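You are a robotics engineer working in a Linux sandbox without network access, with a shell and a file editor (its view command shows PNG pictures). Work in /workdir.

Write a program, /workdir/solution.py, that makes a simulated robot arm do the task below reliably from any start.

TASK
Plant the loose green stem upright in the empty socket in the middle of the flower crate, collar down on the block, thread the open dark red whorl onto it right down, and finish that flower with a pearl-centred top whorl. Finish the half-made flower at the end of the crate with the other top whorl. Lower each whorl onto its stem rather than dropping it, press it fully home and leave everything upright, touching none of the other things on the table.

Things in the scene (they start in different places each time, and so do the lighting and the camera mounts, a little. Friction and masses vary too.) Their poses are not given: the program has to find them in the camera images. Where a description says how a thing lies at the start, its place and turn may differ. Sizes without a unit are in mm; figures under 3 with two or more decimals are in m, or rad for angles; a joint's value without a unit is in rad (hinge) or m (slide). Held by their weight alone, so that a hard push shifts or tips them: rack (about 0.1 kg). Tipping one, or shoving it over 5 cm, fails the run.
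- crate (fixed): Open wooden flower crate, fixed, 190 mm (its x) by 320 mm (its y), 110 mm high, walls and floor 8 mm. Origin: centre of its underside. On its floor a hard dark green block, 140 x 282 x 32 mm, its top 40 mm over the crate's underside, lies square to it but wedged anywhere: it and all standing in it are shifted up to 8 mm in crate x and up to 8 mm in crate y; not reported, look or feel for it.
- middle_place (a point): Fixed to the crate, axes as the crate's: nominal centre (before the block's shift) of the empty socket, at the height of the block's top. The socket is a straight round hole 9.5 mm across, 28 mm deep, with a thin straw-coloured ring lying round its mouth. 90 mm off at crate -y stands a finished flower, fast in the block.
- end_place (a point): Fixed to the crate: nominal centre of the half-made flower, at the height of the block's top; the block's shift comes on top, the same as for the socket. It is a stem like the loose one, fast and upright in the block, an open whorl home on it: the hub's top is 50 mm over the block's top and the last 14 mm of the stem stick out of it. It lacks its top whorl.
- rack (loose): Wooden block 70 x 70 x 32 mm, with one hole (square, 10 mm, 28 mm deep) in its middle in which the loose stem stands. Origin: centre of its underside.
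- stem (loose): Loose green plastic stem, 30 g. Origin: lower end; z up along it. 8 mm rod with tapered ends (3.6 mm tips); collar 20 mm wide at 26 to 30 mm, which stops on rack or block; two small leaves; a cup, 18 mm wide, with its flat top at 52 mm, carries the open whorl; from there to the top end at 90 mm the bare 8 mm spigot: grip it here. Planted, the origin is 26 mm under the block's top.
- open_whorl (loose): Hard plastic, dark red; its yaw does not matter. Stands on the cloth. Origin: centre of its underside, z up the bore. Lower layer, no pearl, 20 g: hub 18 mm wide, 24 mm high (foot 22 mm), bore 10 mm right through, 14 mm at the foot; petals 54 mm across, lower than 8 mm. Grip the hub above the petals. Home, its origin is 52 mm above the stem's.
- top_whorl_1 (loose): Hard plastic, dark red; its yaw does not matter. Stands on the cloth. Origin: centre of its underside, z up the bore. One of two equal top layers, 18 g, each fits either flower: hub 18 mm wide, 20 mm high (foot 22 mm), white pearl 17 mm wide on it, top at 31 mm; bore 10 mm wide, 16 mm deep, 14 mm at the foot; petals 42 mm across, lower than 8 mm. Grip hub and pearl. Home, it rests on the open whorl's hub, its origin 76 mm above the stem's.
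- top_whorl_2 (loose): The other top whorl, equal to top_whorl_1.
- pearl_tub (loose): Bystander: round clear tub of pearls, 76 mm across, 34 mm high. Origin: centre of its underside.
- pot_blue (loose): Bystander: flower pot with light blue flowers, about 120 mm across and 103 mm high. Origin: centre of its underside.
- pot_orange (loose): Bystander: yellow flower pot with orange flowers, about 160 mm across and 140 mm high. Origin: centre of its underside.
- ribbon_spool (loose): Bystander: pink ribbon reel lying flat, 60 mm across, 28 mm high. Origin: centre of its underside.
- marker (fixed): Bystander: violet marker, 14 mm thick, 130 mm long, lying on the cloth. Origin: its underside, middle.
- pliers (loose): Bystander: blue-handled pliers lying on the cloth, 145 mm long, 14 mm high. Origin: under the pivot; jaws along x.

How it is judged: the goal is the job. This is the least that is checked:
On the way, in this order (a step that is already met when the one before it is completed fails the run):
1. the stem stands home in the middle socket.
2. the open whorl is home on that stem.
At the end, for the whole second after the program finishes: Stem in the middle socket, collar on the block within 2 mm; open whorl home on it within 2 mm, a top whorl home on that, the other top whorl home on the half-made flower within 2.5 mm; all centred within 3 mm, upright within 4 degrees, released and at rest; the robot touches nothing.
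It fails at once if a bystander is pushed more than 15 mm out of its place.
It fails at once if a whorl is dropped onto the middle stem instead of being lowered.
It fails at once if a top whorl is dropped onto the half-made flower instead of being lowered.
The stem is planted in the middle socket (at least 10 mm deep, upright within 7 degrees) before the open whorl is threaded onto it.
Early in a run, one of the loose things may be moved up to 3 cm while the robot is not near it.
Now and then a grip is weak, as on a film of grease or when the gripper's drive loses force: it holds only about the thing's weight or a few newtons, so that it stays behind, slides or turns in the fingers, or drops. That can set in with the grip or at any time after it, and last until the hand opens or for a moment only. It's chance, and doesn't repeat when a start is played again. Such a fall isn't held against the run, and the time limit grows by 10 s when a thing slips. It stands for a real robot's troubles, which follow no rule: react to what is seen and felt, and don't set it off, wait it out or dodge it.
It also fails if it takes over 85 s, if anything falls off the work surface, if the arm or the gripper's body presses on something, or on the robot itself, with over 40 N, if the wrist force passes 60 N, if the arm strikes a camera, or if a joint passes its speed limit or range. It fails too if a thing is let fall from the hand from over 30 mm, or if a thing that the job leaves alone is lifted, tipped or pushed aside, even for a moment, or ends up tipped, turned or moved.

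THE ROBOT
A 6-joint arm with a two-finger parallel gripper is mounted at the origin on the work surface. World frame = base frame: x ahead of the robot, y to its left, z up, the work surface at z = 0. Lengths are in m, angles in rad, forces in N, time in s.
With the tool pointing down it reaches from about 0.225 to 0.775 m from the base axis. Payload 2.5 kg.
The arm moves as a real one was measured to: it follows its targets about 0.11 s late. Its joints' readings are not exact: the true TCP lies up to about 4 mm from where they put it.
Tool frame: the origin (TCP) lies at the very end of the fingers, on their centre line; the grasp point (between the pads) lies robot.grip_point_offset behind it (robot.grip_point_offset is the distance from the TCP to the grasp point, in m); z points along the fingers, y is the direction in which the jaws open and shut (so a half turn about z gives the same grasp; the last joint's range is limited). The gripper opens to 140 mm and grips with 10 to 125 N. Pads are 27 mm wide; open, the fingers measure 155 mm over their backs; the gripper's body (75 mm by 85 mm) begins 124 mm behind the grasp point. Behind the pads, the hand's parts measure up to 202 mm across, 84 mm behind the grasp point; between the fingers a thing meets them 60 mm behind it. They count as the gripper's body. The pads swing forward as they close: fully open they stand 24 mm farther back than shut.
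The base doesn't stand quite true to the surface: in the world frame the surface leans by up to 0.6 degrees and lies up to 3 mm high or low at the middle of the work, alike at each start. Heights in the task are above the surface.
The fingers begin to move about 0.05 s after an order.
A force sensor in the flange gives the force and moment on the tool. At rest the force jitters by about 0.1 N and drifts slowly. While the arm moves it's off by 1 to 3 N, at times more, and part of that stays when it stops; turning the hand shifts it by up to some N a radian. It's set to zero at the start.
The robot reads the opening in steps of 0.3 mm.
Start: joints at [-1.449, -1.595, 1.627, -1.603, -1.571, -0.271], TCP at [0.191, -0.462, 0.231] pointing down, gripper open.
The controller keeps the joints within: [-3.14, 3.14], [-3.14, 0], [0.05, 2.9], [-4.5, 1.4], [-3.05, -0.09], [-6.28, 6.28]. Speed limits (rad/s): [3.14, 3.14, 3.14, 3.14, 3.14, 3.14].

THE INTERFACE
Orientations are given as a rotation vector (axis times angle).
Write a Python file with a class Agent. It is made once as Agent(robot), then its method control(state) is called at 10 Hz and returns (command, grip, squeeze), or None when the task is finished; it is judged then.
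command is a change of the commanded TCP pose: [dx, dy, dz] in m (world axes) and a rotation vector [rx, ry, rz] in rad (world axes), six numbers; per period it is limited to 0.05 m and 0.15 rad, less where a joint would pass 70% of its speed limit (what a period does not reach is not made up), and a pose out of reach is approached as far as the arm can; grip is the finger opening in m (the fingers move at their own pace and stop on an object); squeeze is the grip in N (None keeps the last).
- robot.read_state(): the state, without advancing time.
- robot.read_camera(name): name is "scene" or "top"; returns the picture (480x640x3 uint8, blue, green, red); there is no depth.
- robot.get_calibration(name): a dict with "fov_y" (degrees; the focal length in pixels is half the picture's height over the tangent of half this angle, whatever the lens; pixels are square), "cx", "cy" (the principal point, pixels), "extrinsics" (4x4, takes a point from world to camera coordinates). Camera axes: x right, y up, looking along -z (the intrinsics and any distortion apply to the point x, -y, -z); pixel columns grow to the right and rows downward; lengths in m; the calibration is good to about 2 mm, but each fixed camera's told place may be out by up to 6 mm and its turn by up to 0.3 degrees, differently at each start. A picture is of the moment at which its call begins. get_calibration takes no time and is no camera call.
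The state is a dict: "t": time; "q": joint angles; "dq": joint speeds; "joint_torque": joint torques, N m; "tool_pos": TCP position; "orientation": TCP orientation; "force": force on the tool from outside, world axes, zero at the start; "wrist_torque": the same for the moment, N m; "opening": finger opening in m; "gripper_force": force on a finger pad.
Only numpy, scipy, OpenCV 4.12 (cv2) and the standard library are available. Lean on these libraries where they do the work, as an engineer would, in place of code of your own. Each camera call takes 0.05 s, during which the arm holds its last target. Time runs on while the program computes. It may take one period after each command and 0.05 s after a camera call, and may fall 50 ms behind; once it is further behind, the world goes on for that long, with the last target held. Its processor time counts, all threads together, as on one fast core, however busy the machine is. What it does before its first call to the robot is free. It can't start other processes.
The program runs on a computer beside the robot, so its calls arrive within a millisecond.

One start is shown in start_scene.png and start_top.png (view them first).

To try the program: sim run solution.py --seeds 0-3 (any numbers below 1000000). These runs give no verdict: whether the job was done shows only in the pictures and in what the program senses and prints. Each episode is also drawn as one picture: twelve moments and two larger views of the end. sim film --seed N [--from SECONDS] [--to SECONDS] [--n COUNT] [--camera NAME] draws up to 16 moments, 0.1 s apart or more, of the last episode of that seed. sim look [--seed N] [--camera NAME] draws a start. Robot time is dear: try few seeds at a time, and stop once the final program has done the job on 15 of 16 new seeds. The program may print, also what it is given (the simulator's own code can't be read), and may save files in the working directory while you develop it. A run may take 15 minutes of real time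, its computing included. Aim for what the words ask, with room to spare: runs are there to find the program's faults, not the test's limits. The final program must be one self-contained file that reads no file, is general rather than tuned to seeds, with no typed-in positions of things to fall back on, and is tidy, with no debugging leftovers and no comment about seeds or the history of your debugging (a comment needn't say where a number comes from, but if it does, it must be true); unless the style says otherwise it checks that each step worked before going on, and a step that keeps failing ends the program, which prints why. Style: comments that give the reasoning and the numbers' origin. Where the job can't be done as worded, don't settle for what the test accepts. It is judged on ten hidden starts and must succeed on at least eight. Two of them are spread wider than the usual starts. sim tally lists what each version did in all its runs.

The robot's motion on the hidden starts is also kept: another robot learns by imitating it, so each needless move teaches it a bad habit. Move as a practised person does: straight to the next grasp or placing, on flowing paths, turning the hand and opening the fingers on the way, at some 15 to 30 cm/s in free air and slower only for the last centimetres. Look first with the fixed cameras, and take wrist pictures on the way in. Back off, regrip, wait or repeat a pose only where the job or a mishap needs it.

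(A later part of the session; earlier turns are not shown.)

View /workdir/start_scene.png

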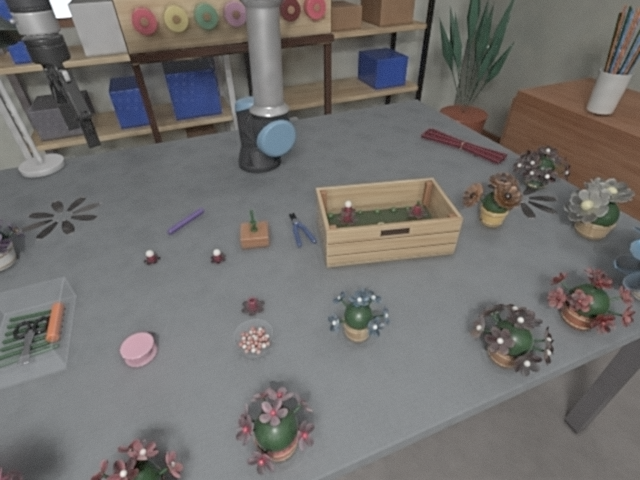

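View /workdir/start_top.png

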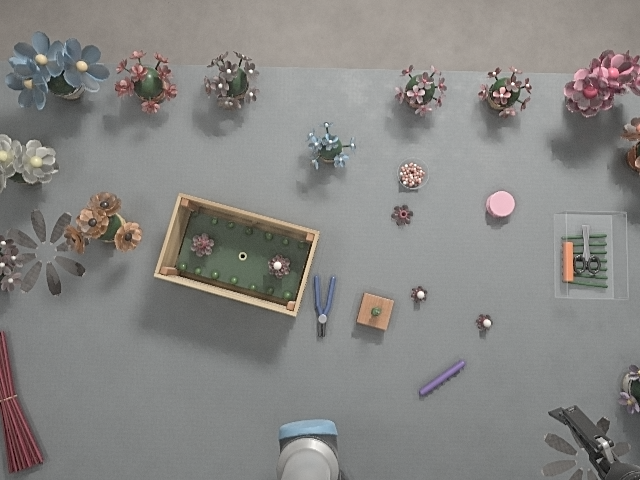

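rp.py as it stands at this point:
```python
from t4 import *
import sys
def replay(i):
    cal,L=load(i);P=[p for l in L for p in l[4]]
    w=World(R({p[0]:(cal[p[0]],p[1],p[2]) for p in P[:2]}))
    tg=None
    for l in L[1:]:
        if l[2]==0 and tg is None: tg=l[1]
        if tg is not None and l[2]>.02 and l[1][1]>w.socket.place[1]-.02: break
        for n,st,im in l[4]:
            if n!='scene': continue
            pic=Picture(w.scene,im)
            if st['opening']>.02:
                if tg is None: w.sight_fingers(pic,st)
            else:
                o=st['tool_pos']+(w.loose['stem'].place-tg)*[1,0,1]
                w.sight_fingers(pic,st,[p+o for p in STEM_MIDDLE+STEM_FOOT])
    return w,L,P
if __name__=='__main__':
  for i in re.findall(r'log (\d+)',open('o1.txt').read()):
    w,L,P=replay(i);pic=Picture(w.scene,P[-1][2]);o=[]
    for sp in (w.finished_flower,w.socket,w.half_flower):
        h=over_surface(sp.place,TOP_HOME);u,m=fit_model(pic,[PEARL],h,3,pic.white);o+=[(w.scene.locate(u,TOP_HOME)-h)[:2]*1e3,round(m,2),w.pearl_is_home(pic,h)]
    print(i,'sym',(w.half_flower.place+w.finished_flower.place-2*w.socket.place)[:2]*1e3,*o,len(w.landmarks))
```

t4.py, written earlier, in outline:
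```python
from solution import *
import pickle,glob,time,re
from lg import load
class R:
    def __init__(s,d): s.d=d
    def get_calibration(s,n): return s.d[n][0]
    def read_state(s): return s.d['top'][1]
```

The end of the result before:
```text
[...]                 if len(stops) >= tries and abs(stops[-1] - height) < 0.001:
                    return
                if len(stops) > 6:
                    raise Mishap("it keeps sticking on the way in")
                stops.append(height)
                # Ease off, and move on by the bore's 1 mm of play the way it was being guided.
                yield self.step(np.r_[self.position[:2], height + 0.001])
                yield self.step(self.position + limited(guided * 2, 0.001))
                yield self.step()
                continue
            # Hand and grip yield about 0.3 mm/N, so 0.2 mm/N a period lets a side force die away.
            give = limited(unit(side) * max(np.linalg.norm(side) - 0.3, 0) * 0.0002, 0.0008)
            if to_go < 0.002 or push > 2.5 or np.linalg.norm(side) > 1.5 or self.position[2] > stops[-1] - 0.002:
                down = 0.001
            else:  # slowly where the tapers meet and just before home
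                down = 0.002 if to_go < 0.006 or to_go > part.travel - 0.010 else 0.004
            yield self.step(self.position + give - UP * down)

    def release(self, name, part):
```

```bash
cd /workdir && (cat dev.py; echo "DROP={STEM_PART:(5,11)};MISS={}"; cat inj_tail.py) > i1.py; sim run i1.py --seeds 44,47 | tee o.txt
```

```text
seed 44: ran (8.75 s)
  peaks (forces smoothed over 0.04 s; joint_speed as a share of its limit): {'wrist_N': 3.97, 'joint_speed': 0.24}
  printed:
    log 2247293149
    INJECT drop at [ 0.484 -0.089  0.202]
    4.8 s, stem: it slipped out of the fingers
    Stopped: the stem has fallen over or out of sight
    n 15 4 end 7.4 lag 6.7
seed 47: ran (60.64 s, 0.19 s of it while the program computed)
  peaks (forces smoothed over 0.04 s; joint_speed as a share of its limit): {'wrist_N': 12.1, 'joint_speed': 0.34}
  printed:
    log 2247299410
    INJECT drop at [ 0.566 -0.191  0.142]
    4.6 s, stem: it slipped out of the fingers
      press 30.1 [ 0.   0.  24.6] 7.8 [-0.6 -0.1] slide 0.0 yaw -90
      press 30.7 [-0.   0.  24.2] 6.1 [-0.2 -0.1] slide 0.0 yaw -90
      press 31.3 [ 0.   0.  24.3] 9.1 [-0.2 -0. ] slide 0.0 yaw -90
      press 31.9 [ 0.   0.  24.5] 9.2 [-0.3 -0. ] slide 0.0 yaw -90
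      press 32.5 [ 0.   0.  24.5] 9.3 [-0.5  0.1] slide 0.0 yaw -90
      press 33.1 [-0.  -0.  24.5] 9.4 [-0.8 -0.1] slide 0.0 yaw -90
      press 33.7 [ 0.   0.  24.5] 9.2 [-0.5  0. ] slide 0.0 yaw -90
      press 35.4 [ 1.5 -1.6 -0.3] 8.5 [ 1.2 -0.6] slide 0.0 yaw -90
    35.4 s, stem: pressed home, -0.3 mm from the expected height
      moved top whorl 2 top [-13.6  13.3   0. ]
      press 43.1 [-0.  -0.  -0.3] 11.2 [-2.6 -0.5] slide 0.0 yaw -120
    43.1 s, open whorl: pressed home, -0.3 mm from the expected height
    46.1 s, top whorl 1: the grip went weak
      press 50.7 [ 0.  -0.  -0.4] 7.8 [ 0.1 -1. ] slide 0.0 yaw -90
    50.7 s, top whorl 1: pressed home, -0.4 mm from the expected height
      press 58.5 [ 0.  -0.3 -0.2] 11.3 [-2.8 -0.7] slide 0.0 yaw -90
    58.5 s, top whorl 2: pressed home, -0.2 mm from the expected height
    n 17 3 end 59.3 lag 8.5
seed 44 drawn, picture: /workdir/pics/film_81_44.png
seed 47 drawn, picture: /workdir/pics/film_81_47.png
2 run
```

```bash
cd /workdir && python - <<'E'
from rp import *
cal,L=load('2247293149');P=[p for l in L for p in l[4]]
t=[p for p in P if p[0]=='top']
cv2.imwrite('m.png',cv2.resize(np.hstack([t[0][2][100:400,150:500],t[-1][2][100:400,150:500]]),None,fx=2,fy=2,interpolation=2))
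E
```

View /workdir/m.png

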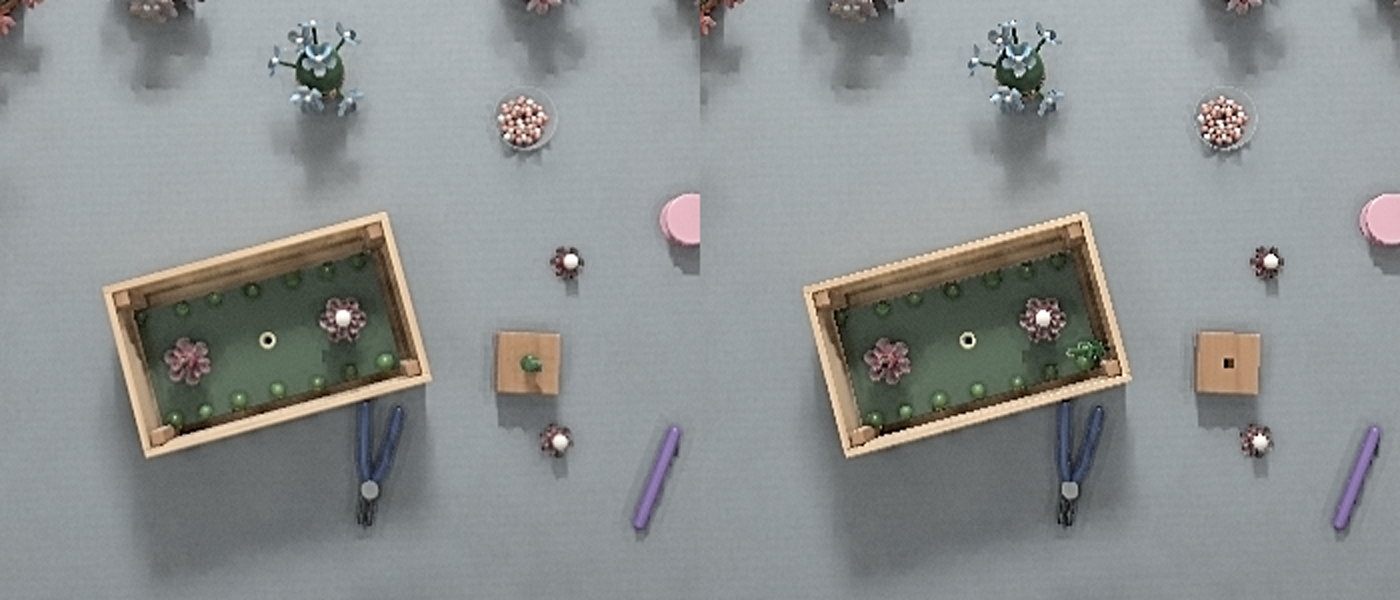

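```bash
cd /workdir && md5sum solution.py && sim run solution.py --seeds 200-207 | tee f1.txt
```

```text
7e0ec99386cade515e170057cb8f90d7  solution.py
seed 200: ran (34.44 s, 0.19 s of it while the program computed)
  peaks (forces smoothed over 0.04 s; joint_speed as a share of its limit): {'wrist_N': 18.63, 'joint_speed': 0.22}
  printed:
    3.6 s, stem: the grip went weak
    9.8 s, stem: pressed home, -0.2 mm from the expected height
    17.4 s, open whorl: pressed home, +0.2 mm from the expected height
    24.6 s, top whorl 1: pressed home, -0.2 mm from the expected height
    32.3 s, top whorl 2: pressed home, -0.2 mm from the expected height
seed 201: ran (29.75 s)
  peaks (forces smoothed over 0.04 s; joint_speed as a share of its limit): {'wrist_N': 15.99, 'joint_speed': 0.21}
  printed:
    7.4 s, stem: pressed home, +0.1 mm from the expected height
    13.9 s, open whorl: pressed home, -0.3 mm from the expected height
    20.9 s, top whorl 1: pressed home, -0.2 mm from the expected height
    27.6 s, top whorl 2: pressed home, -0.2 mm from the expected height
seed 202: ran (31.93 s, 0.13 s of it while the program computed)
  peaks (forces smoothed over 0.04 s; joint_speed as a share of its limit): {'wrist_N': 16.42, 'joint_speed': 0.23}
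  printed:
    8.2 s, stem: pressed home, -6.3 mm from the expected height
    15.5 s, open whorl: pressed home, +0.2 mm from the expected height
    23.0 s, top whorl 1: pressed home, +0.3 mm from the expected height
    29.8 s, top whorl 2: pressed home, -0.3 mm from the expected height
seed 203: ran (30.68 s, 0.13 s of it while the program computed)
  peaks (forces smoothed over 0.04 s; joint_speed as a share of its limit): {'wrist_N': 16.84, 'joint_speed': 0.24}
  printed:
    7.6 s, stem: pressed home, +0.2 mm from the expected height
    14.6 s, open whorl: pressed home, +0.1 mm from the expected height
    20.7 s, top whorl 1: pressed home, -0.2 mm from the expected height
    28.5 s, top whorl 2: pressed home, +0.1 mm from the expected height
seed 204: ran (32.92 s, 0.07 s of it while the program computed)
  peaks (forces smoothed over 0.04 s; joint_speed as a share of its limit): {'wrist_N': 14.22, 'joint_speed': 0.23}
  printed:
    8.0 s, stem: pressed home, -0.6 mm from the expected height
    16.1 s, open whorl: pressed home, -0.4 mm from the expected height
    23.9 s, top whorl 1: pressed home, -0.3 mm from the expected height
    30.8 s, top whorl 2: pressed home, -0.6 mm from the expected height
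seed 205: ran (30.0 s)
  peaks (forces smoothed over 0.04 s; joint_speed as a share of its limit): {'wrist_N': 16.24, 'joint_speed': 0.47}
  printed:
    7.7 s, stem: pressed home, +0.2 mm from the expected height
    14.7 s, open whorl: pressed home, -0.3 mm from the expected height
    20.3 s, top whorl 1: pressed home, -0.3 mm from the expected height
    27.9 s, top whorl 2: pressed home, +0.4 mm from the expected height
seed 206: ran (31.85 s)
  peaks (forces smoothed over 0.04 s; joint_speed as a share of its limit): {'wrist_N': 14.06, 'joint_speed': 0.21}
  printed:
    7.9 s, stem: pressed home, -0.2 mm from the expected height
    15.4 s, open whorl: pressed home, -0.2 mm from the expected height
    22.9 s, top whorl 1: pressed home, +2.4 mm from the expected height
    29.7 s, top whorl 2: pressed home, -0.3 mm from the expected height
seed 207: ran (31.8 s)
  peaks (forces smoothed over 0.04 s; joint_speed as a share of its limit): {'wrist_N': 16.59, 'joint_speed': 0.19}
  printed:
    7.9 s, stem: pressed home, +0.0 mm from the expected height
    15.3 s, open whorl: pressed home, -0.2 mm from the expected height
    22.6 s, top whorl 1: pressed home, -8.2 mm from the expected height
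    29.6 s, top whorl 2: pressed home, +0.1 mm from the expected height
seed 200 drawn, picture: /workdir/pics/film_89_200.png
seed 201 drawn, picture: /workdir/pics/film_89_201.png
seed 202 drawn, picture: /workdir/pics/film_89_202.png
seed 203 drawn, picture: /workdir/pics/film_89_203.png
seed 204 drawn, picture: /workdir/pics/film_89_204.png
seed 205 drawn, picture: /workdir/pics/film_89_205.png
seed 206 drawn, picture: /workdir/pics/film_89_206.png
seed 207 drawn, picture: /workdir/pics/film_89_207.png
8 run
```

```bash
cd /workdir && sim run solution.py --seeds 208-215 | tee f2.txt
```

```text
seed 208: ran (31.05 s)
  peaks (forces smoothed over 0.04 s; joint_speed as a share of its limit): {'wrist_N': 13.78, 'joint_speed': 0.33}
  printed:
    8.1 s, stem: pressed home, -0.2 mm from the expected height
    16.5 s, open whorl: pressed home, +0.3 mm from the expected height
    22.1 s, top whorl 1: pressed home, -0.4 mm from the expected height
    28.9 s, top whorl 2: pressed home, -0.3 mm from the expected height
seed 209: ran (33.07 s, 0.07 s of it while the program computed)
  peaks (forces smoothed over 0.04 s; joint_speed as a share of its limit): {'wrist_N': 13.11, 'joint_speed': 0.22}
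  printed:
    8.0 s, stem: pressed home, -0.5 mm from the expected height
    15.9 s, open whorl: pressed home, -0.4 mm from the expected height
    22.6 s, top whorl 1: pressed home, -0.5 mm from the expected height
    30.9 s, top whorl 2: pressed home, -0.3 mm from the expected height
seed 210: ran (31.9 s)
  peaks (forces smoothed over 0.04 s; joint_speed as a share of its limit): {'wrist_N': 13.95, 'joint_speed': 0.22}
  printed:
    8.1 s, stem: pressed home, -0.5 mm from the expected height
    16.1 s, open whorl: pressed home, -0.4 mm from the expected height
    22.8 s, top whorl 1: pressed home, -0.5 mm from the expected height
    29.8 s, top whorl 2: pressed home, -0.6 mm from the expected height
seed 211: ran (31.6 s)
  peaks (forces smoothed over 0.04 s; joint_speed as a share of its limit): {'wrist_N': 16.42, 'joint_speed': 0.24}
  printed:
    7.8 s, stem: pressed home, -0.3 mm from the expected height
    14.8 s, open whorl: pressed home, -0.5 mm from the expected height
    22.5 s, top whorl 1: pressed home, -0.3 mm from the expected height
    29.4 s, top whorl 2: pressed home, -0.4 mm from the expected height
seed 212: ran (27.75 s)
  peaks (forces smoothed over 0.04 s; joint_speed as a share of its limit): {'wrist_N': 10.28, 'joint_speed': 0.22}
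  printed:
    7.5 s, stem: pressed home, +0.1 mm from the expected height
    14.4 s, open whorl: pressed home, +1.3 mm from the expected height
    19.9 s, top whorl 1: pressed home, +0.2 mm from the expected height
    25.6 s, top whorl 2: pressed home, +0.2 mm from the expected height
seed 213: ran (33.05 s, 0.1 s of it while the program computed)
  peaks (forces smoothed over 0.04 s; joint_speed as a share of its limit): {'wrist_N': 15.8, 'joint_speed': 0.22}
  printed:
    7.9 s, stem: pressed home, -0.3 mm from the expected height
    15.4 s, open whorl: pressed home, -0.3 mm from the expected height
    22.6 s, top whorl 1: pressed home, -0.3 mm from the expected height
    30.9 s, top whorl 2: pressed home, -0.1 mm from the expected height
seed 214: ran (29.35 s)
  peaks (forces smoothed over 0.04 s; joint_speed as a share of its limit): {'wrist_N': 16.64, 'joint_speed': 0.24}
  printed:
    7.5 s, stem: pressed home, +0.1 mm from the expected height
    14.5 s, open whorl: pressed home, +0.2 mm from the expected height
    20.9 s, top whorl 1: pressed home, -0.2 mm from the expected height
    27.2 s, top whorl 2: pressed home, -0.2 mm from the expected height
seed 215: ran (30.55 s)
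  peaks (forces smoothed over 0.04 s; joint_speed as a share of its limit): {'wrist_N': 16.27, 'joint_speed': 0.21}
  printed:
    7.8 s, stem: pressed home, -0.3 mm from the expected height
    14.7 s, open whorl: pressed home, -0.4 mm from the expected height
    21.4 s, top whorl 1: pressed home, -0.3 mm from the expected height
    28.4 s, top whorl 2: pressed home, -0.3 mm from the expected height
seed 208 drawn, picture: /workdir/pics/film_97_208.png
seed 209 drawn, picture: /workdir/pics/film_97_209.png
seed 210 drawn, picture: /workdir/pics/film_97_210.png
seed 211 drawn, picture: /workdir/pics/film_97_211.png
seed 212 drawn, picture: /workdir/pics/film_97_212.png
seed 213 drawn, picture: /workdir/pics/film_97_213.png
seed 214 drawn, picture: /workdir/pics/film_97_214.png
seed 215 drawn, picture: /workdir/pics/film_97_215.png
8 run
```

```bash
cd /workdir && python - <<'E'
import cv2,numpy as np
T=[];C=[]
for s in range(200,216):
    im=cv2.imread(f'pics/film_{89 if s<208 else 97}_{s}.png')
    a=im[675:,600:]
    t=cv2.resize(a[120:340,200:480],None,fx=1.75,fy=1.75,interpolation=2);cv2.putText(t,str(s),(5,25),0,.8,(0,255,255),2);T.append(t)
    p=np.hstack([im[:225,:300],im[450:675,900:]]);cv2.putText(p,str(s),(5,45),0,.7,(0,255,255),2);C.append(p)
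cv2.imwrite('m.png',np.vstack([np.hstack(T[i:i+4]) for i in range(0,16,4)]))
C+= [C[0]*0]*2
cv2.imwrite('m2.png',np.vstack([np.hstack(C[i:i+3]) for i in range(0,18,3)]))
E
md5sum solution.py; sim tally | tail -25; grep -n "seed\|open(\|pickle" solution.py
```

View /workdir/m.png

View /workdir/m2.png

```text
7e0ec99386cade515e170057cb8f90d7  solution.py
versions 1-6: 35 runs
version 7, drop.py: 2 runs, on seeds 4-5; peak wrist force 62 N, highest fall 118 mm, largest shift of a thing to be left alone 0 mm
version 8, drop.py: 6 runs, on seeds 4-9; peak wrist force 3 N, highest fall 111 mm, largest shift of a thing to be left alone 3 mm
version 9, dev.py: 8 runs, on seeds 36-43; peak wrist force 16 N, highest fall 12 mm, largest shift of a thing to be left alone 3 mm
version 10, i1.py: 4 runs, on seeds 44-47; peak wrist force 62 N, highest fall 123 mm, largest shift of a thing to be left alone 0 mm
version 11, i1.py: 2 runs, on seeds 48-49; peak wrist force 18 N, highest fall 98 mm, largest shift of a thing to be left alone 2 mm
version 12, i2.py: 2 runs, on seeds 50-51; peak wrist force 18 N, highest fall 109 mm, largest shift of a thing to be left alone 0 mm
version 13, dev.py: 8 runs, on seeds 100-107; peak wrist force 22 N, highest fall 3 mm, largest shift of a thing to be left alone 2 mm
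version 14, dev.py: 4 runs, on seeds 40,43,100,105; peak wrist force 16 N, highest fall 3 mm, largest shift of a thing to be left alone 2 mm
version 15, i1.py: 4 runs, on seeds 41-42,44,100; peak wrist force 21 N, highest fall 0 mm, largest shift of a thing to be left alone 1 mm
version 16, i1.py: 4 runs, on seeds 41-42,44,100; peak wrist force 18 N, highest fall 2 mm, largest shift of a thing to be left alone 1 mm
version 17, i1.py: 2 runs, on seeds 44,47; peak wrist force 12 N, highest fall 82 mm, largest shift of a thing to be left alone 0 mm
version 18, solution.py as it stands: 16 runs, on seeds 200-215; peak wrist force 19 N, highest fall 3 mm, largest shift of a thing to be left alone 3 mm
```

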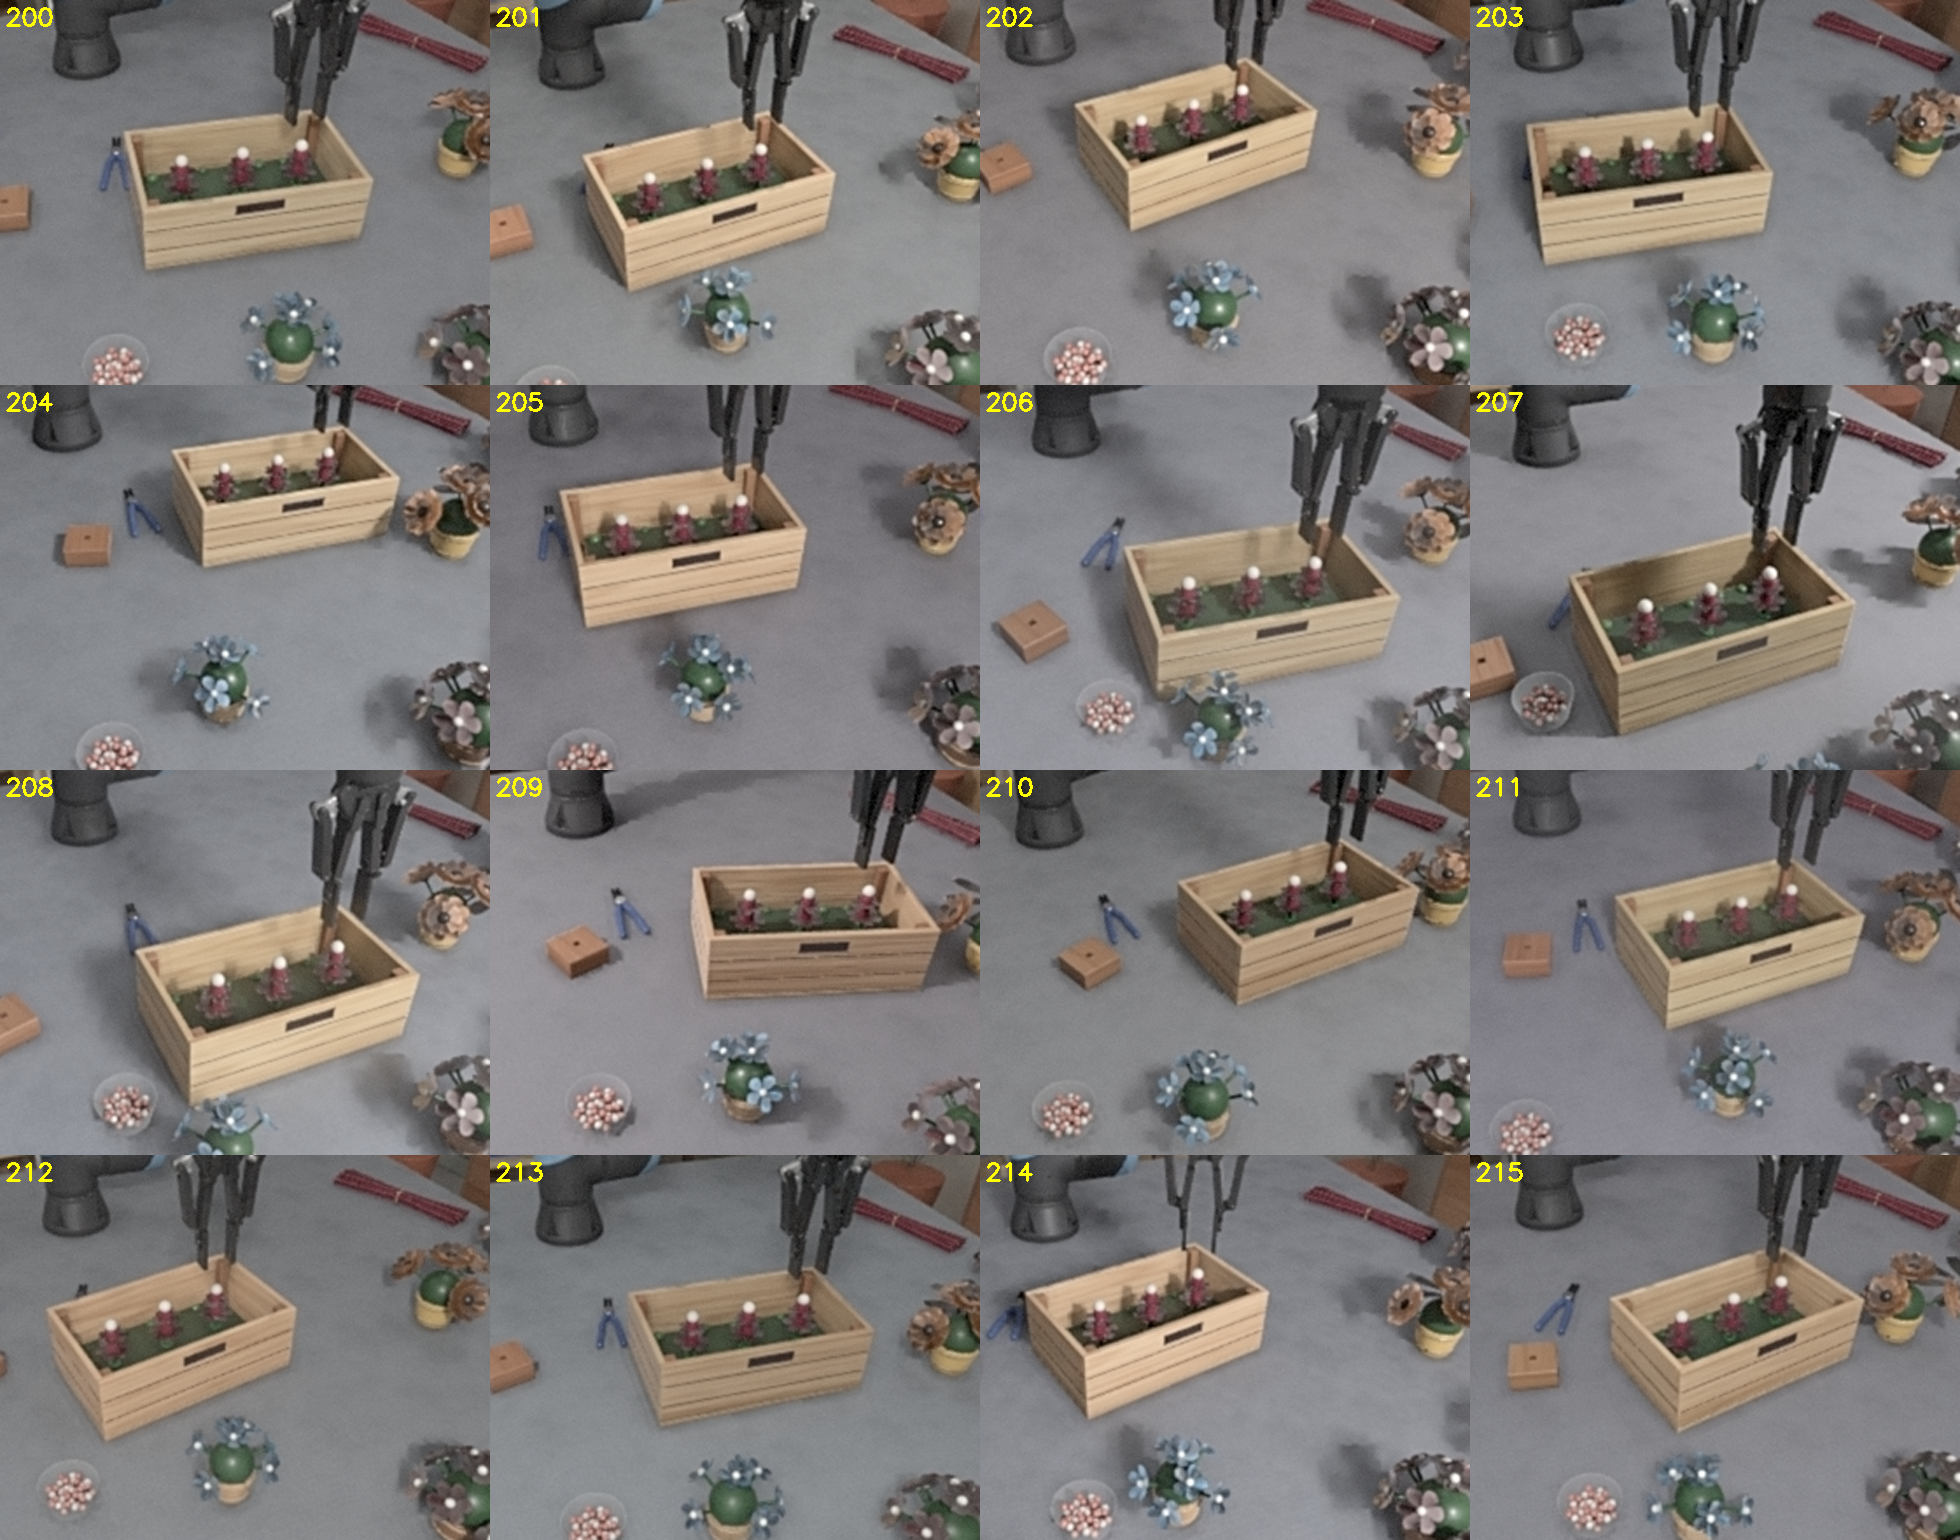

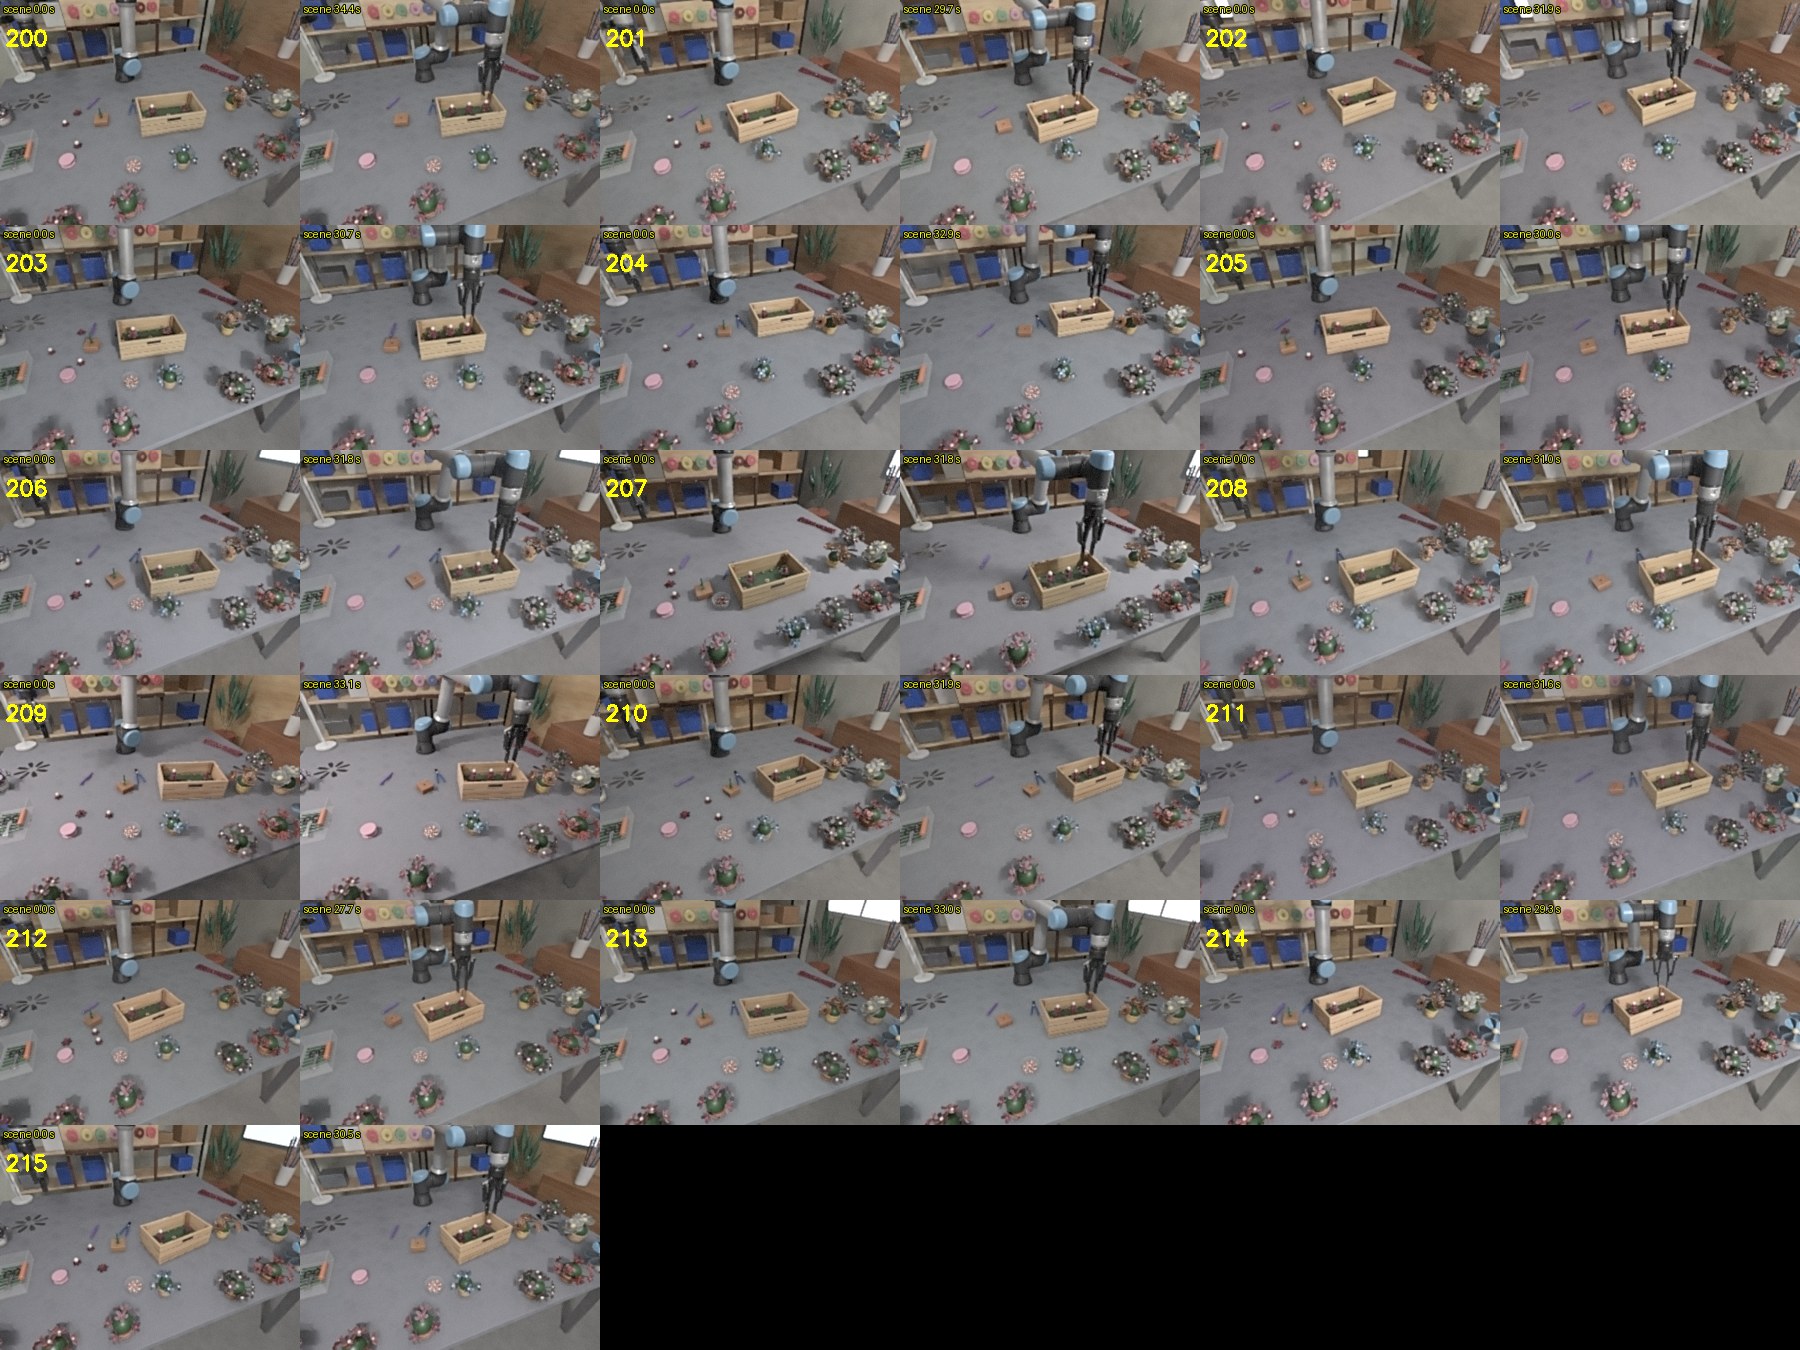

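```bash
cd /workdir && cat > t17.py <<'E'
from t4 import *
import os
for i in '2211788 2211776 2211764 2211756 2213367 2213396 2213259 2213638 2229112995 2229127521 2229113860 2229116021 2230636940 2230806505 2230749246 2231310629 2244040381 2244050175 2244057907 2244051694'.split():
    cal,L=load(i);P=[p for l in L for p in l[4]]
    w=World(R({p[0]:(cal[p[0]],p[1],p[2]) for p in P[:2]}))
    last=Picture(w.scene,P[-1][2]);tops=[Picture(w.top,p[2]) for p in P if p[0]=='top'][2:]
    def shift(a,b,u,n):
        A,B=(cv2.getRectSubPix(x,(n,n),tuple(map(float,u))) for x in(a,b))
        try: c,M=cv2.findTransformECC(smooth(A,1),smooth(B,1),np.eye(2,3,dtype=np.float32),cv2.MOTION_TRANSLATION)
        except cv2.error: return None
        return (M[:,2]*2.4).round(1) if c>.8 else None
    u=w.top.project(w.rack.place+UP*.025)
    f=lambda p:cv2.morphologyEx((p.wood>.05).astype(np.float32),cv2.MORPH_CLOSE,np.ones((15,15)))
    print(i,'rack',[shift(f(w.first_top),f(t),u,56) for t in tops[-2:]])
E
python t17.py
```

```text
2211788 rack [array([0.2, 0.3], dtype=float32), array([0.4, 0. ], dtype=float32)]
2211776 rack [array([-0. ,  0.2], dtype=float32), array([ 0.3, -0. ], dtype=float32)]
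2211764 rack [array([-0.1,  0.2], dtype=float32), array([0.1, 0.3], dtype=float32)]
2211756 rack [array([-0. ,  0.1], dtype=float32), array([0.4, 0. ], dtype=float32)]
2213367 rack [array([0.4, 0.2], dtype=float32), array([0.5, 0.3], dtype=float32)]
2213396 rack [array([0.3, 0.2], dtype=float32), array([0.5, 0.3], dtype=float32)]
2213259 rack [array([-3.4, -0.5], dtype=float32), array([-3.1, -0.3], dtype=float32)]
2213638 rack [array([-2.7,  0.5], dtype=float32), array([-2.8,  0.4], dtype=float32)]
2229112995 rack [array([-0.3,  0.1], dtype=float32), array([-0.2,  0.1], dtype=float32)]
2229127521 rack [array([0.3, 0.3], dtype=float32), array([0.2, 0. ], dtype=float32)]
2229113860 rack [array([0.1, 0.4], dtype=float32), array([-0.1,  0.3], dtype=float32)]
2229116021 rack [array([-2.3, -0. ], dtype=float32), array([-2.4, -0. ], dtype=float32)]
2230636940 rack [array([0.1, 0.3], dtype=float32), array([0.1, 0.3], dtype=float32)]
2230806505 rack [array([-0.3,  0.3], dtype=float32), array([-0.3,  0.1], dtype=float32)]
2230749246 rack [array([0.1, 0.3], dtype=float32), array([-0.1,  0.2], dtype=float32)]
2231310629 rack [array([0. , 0.2], dtype=float32), array([0.1, 0.1], dtype=float32)]
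2244040381 rack [array([-0.9,  0.2], dtype=float32), array([-1. ,  0.1], dtype=float32)]
2244050175 rack [array([0.4, 0.3], dtype=float32), array([0.3, 0.4], dtype=float32)]
2244057907 rack [array([0.4, 0.2], dtype=float32), array([0.4, 0.3], dtype=float32)]
2244051694 rack [array([-0.3,  0.3], dtype=float32), array([-0.3,  0.5], dtype=float32)]
```

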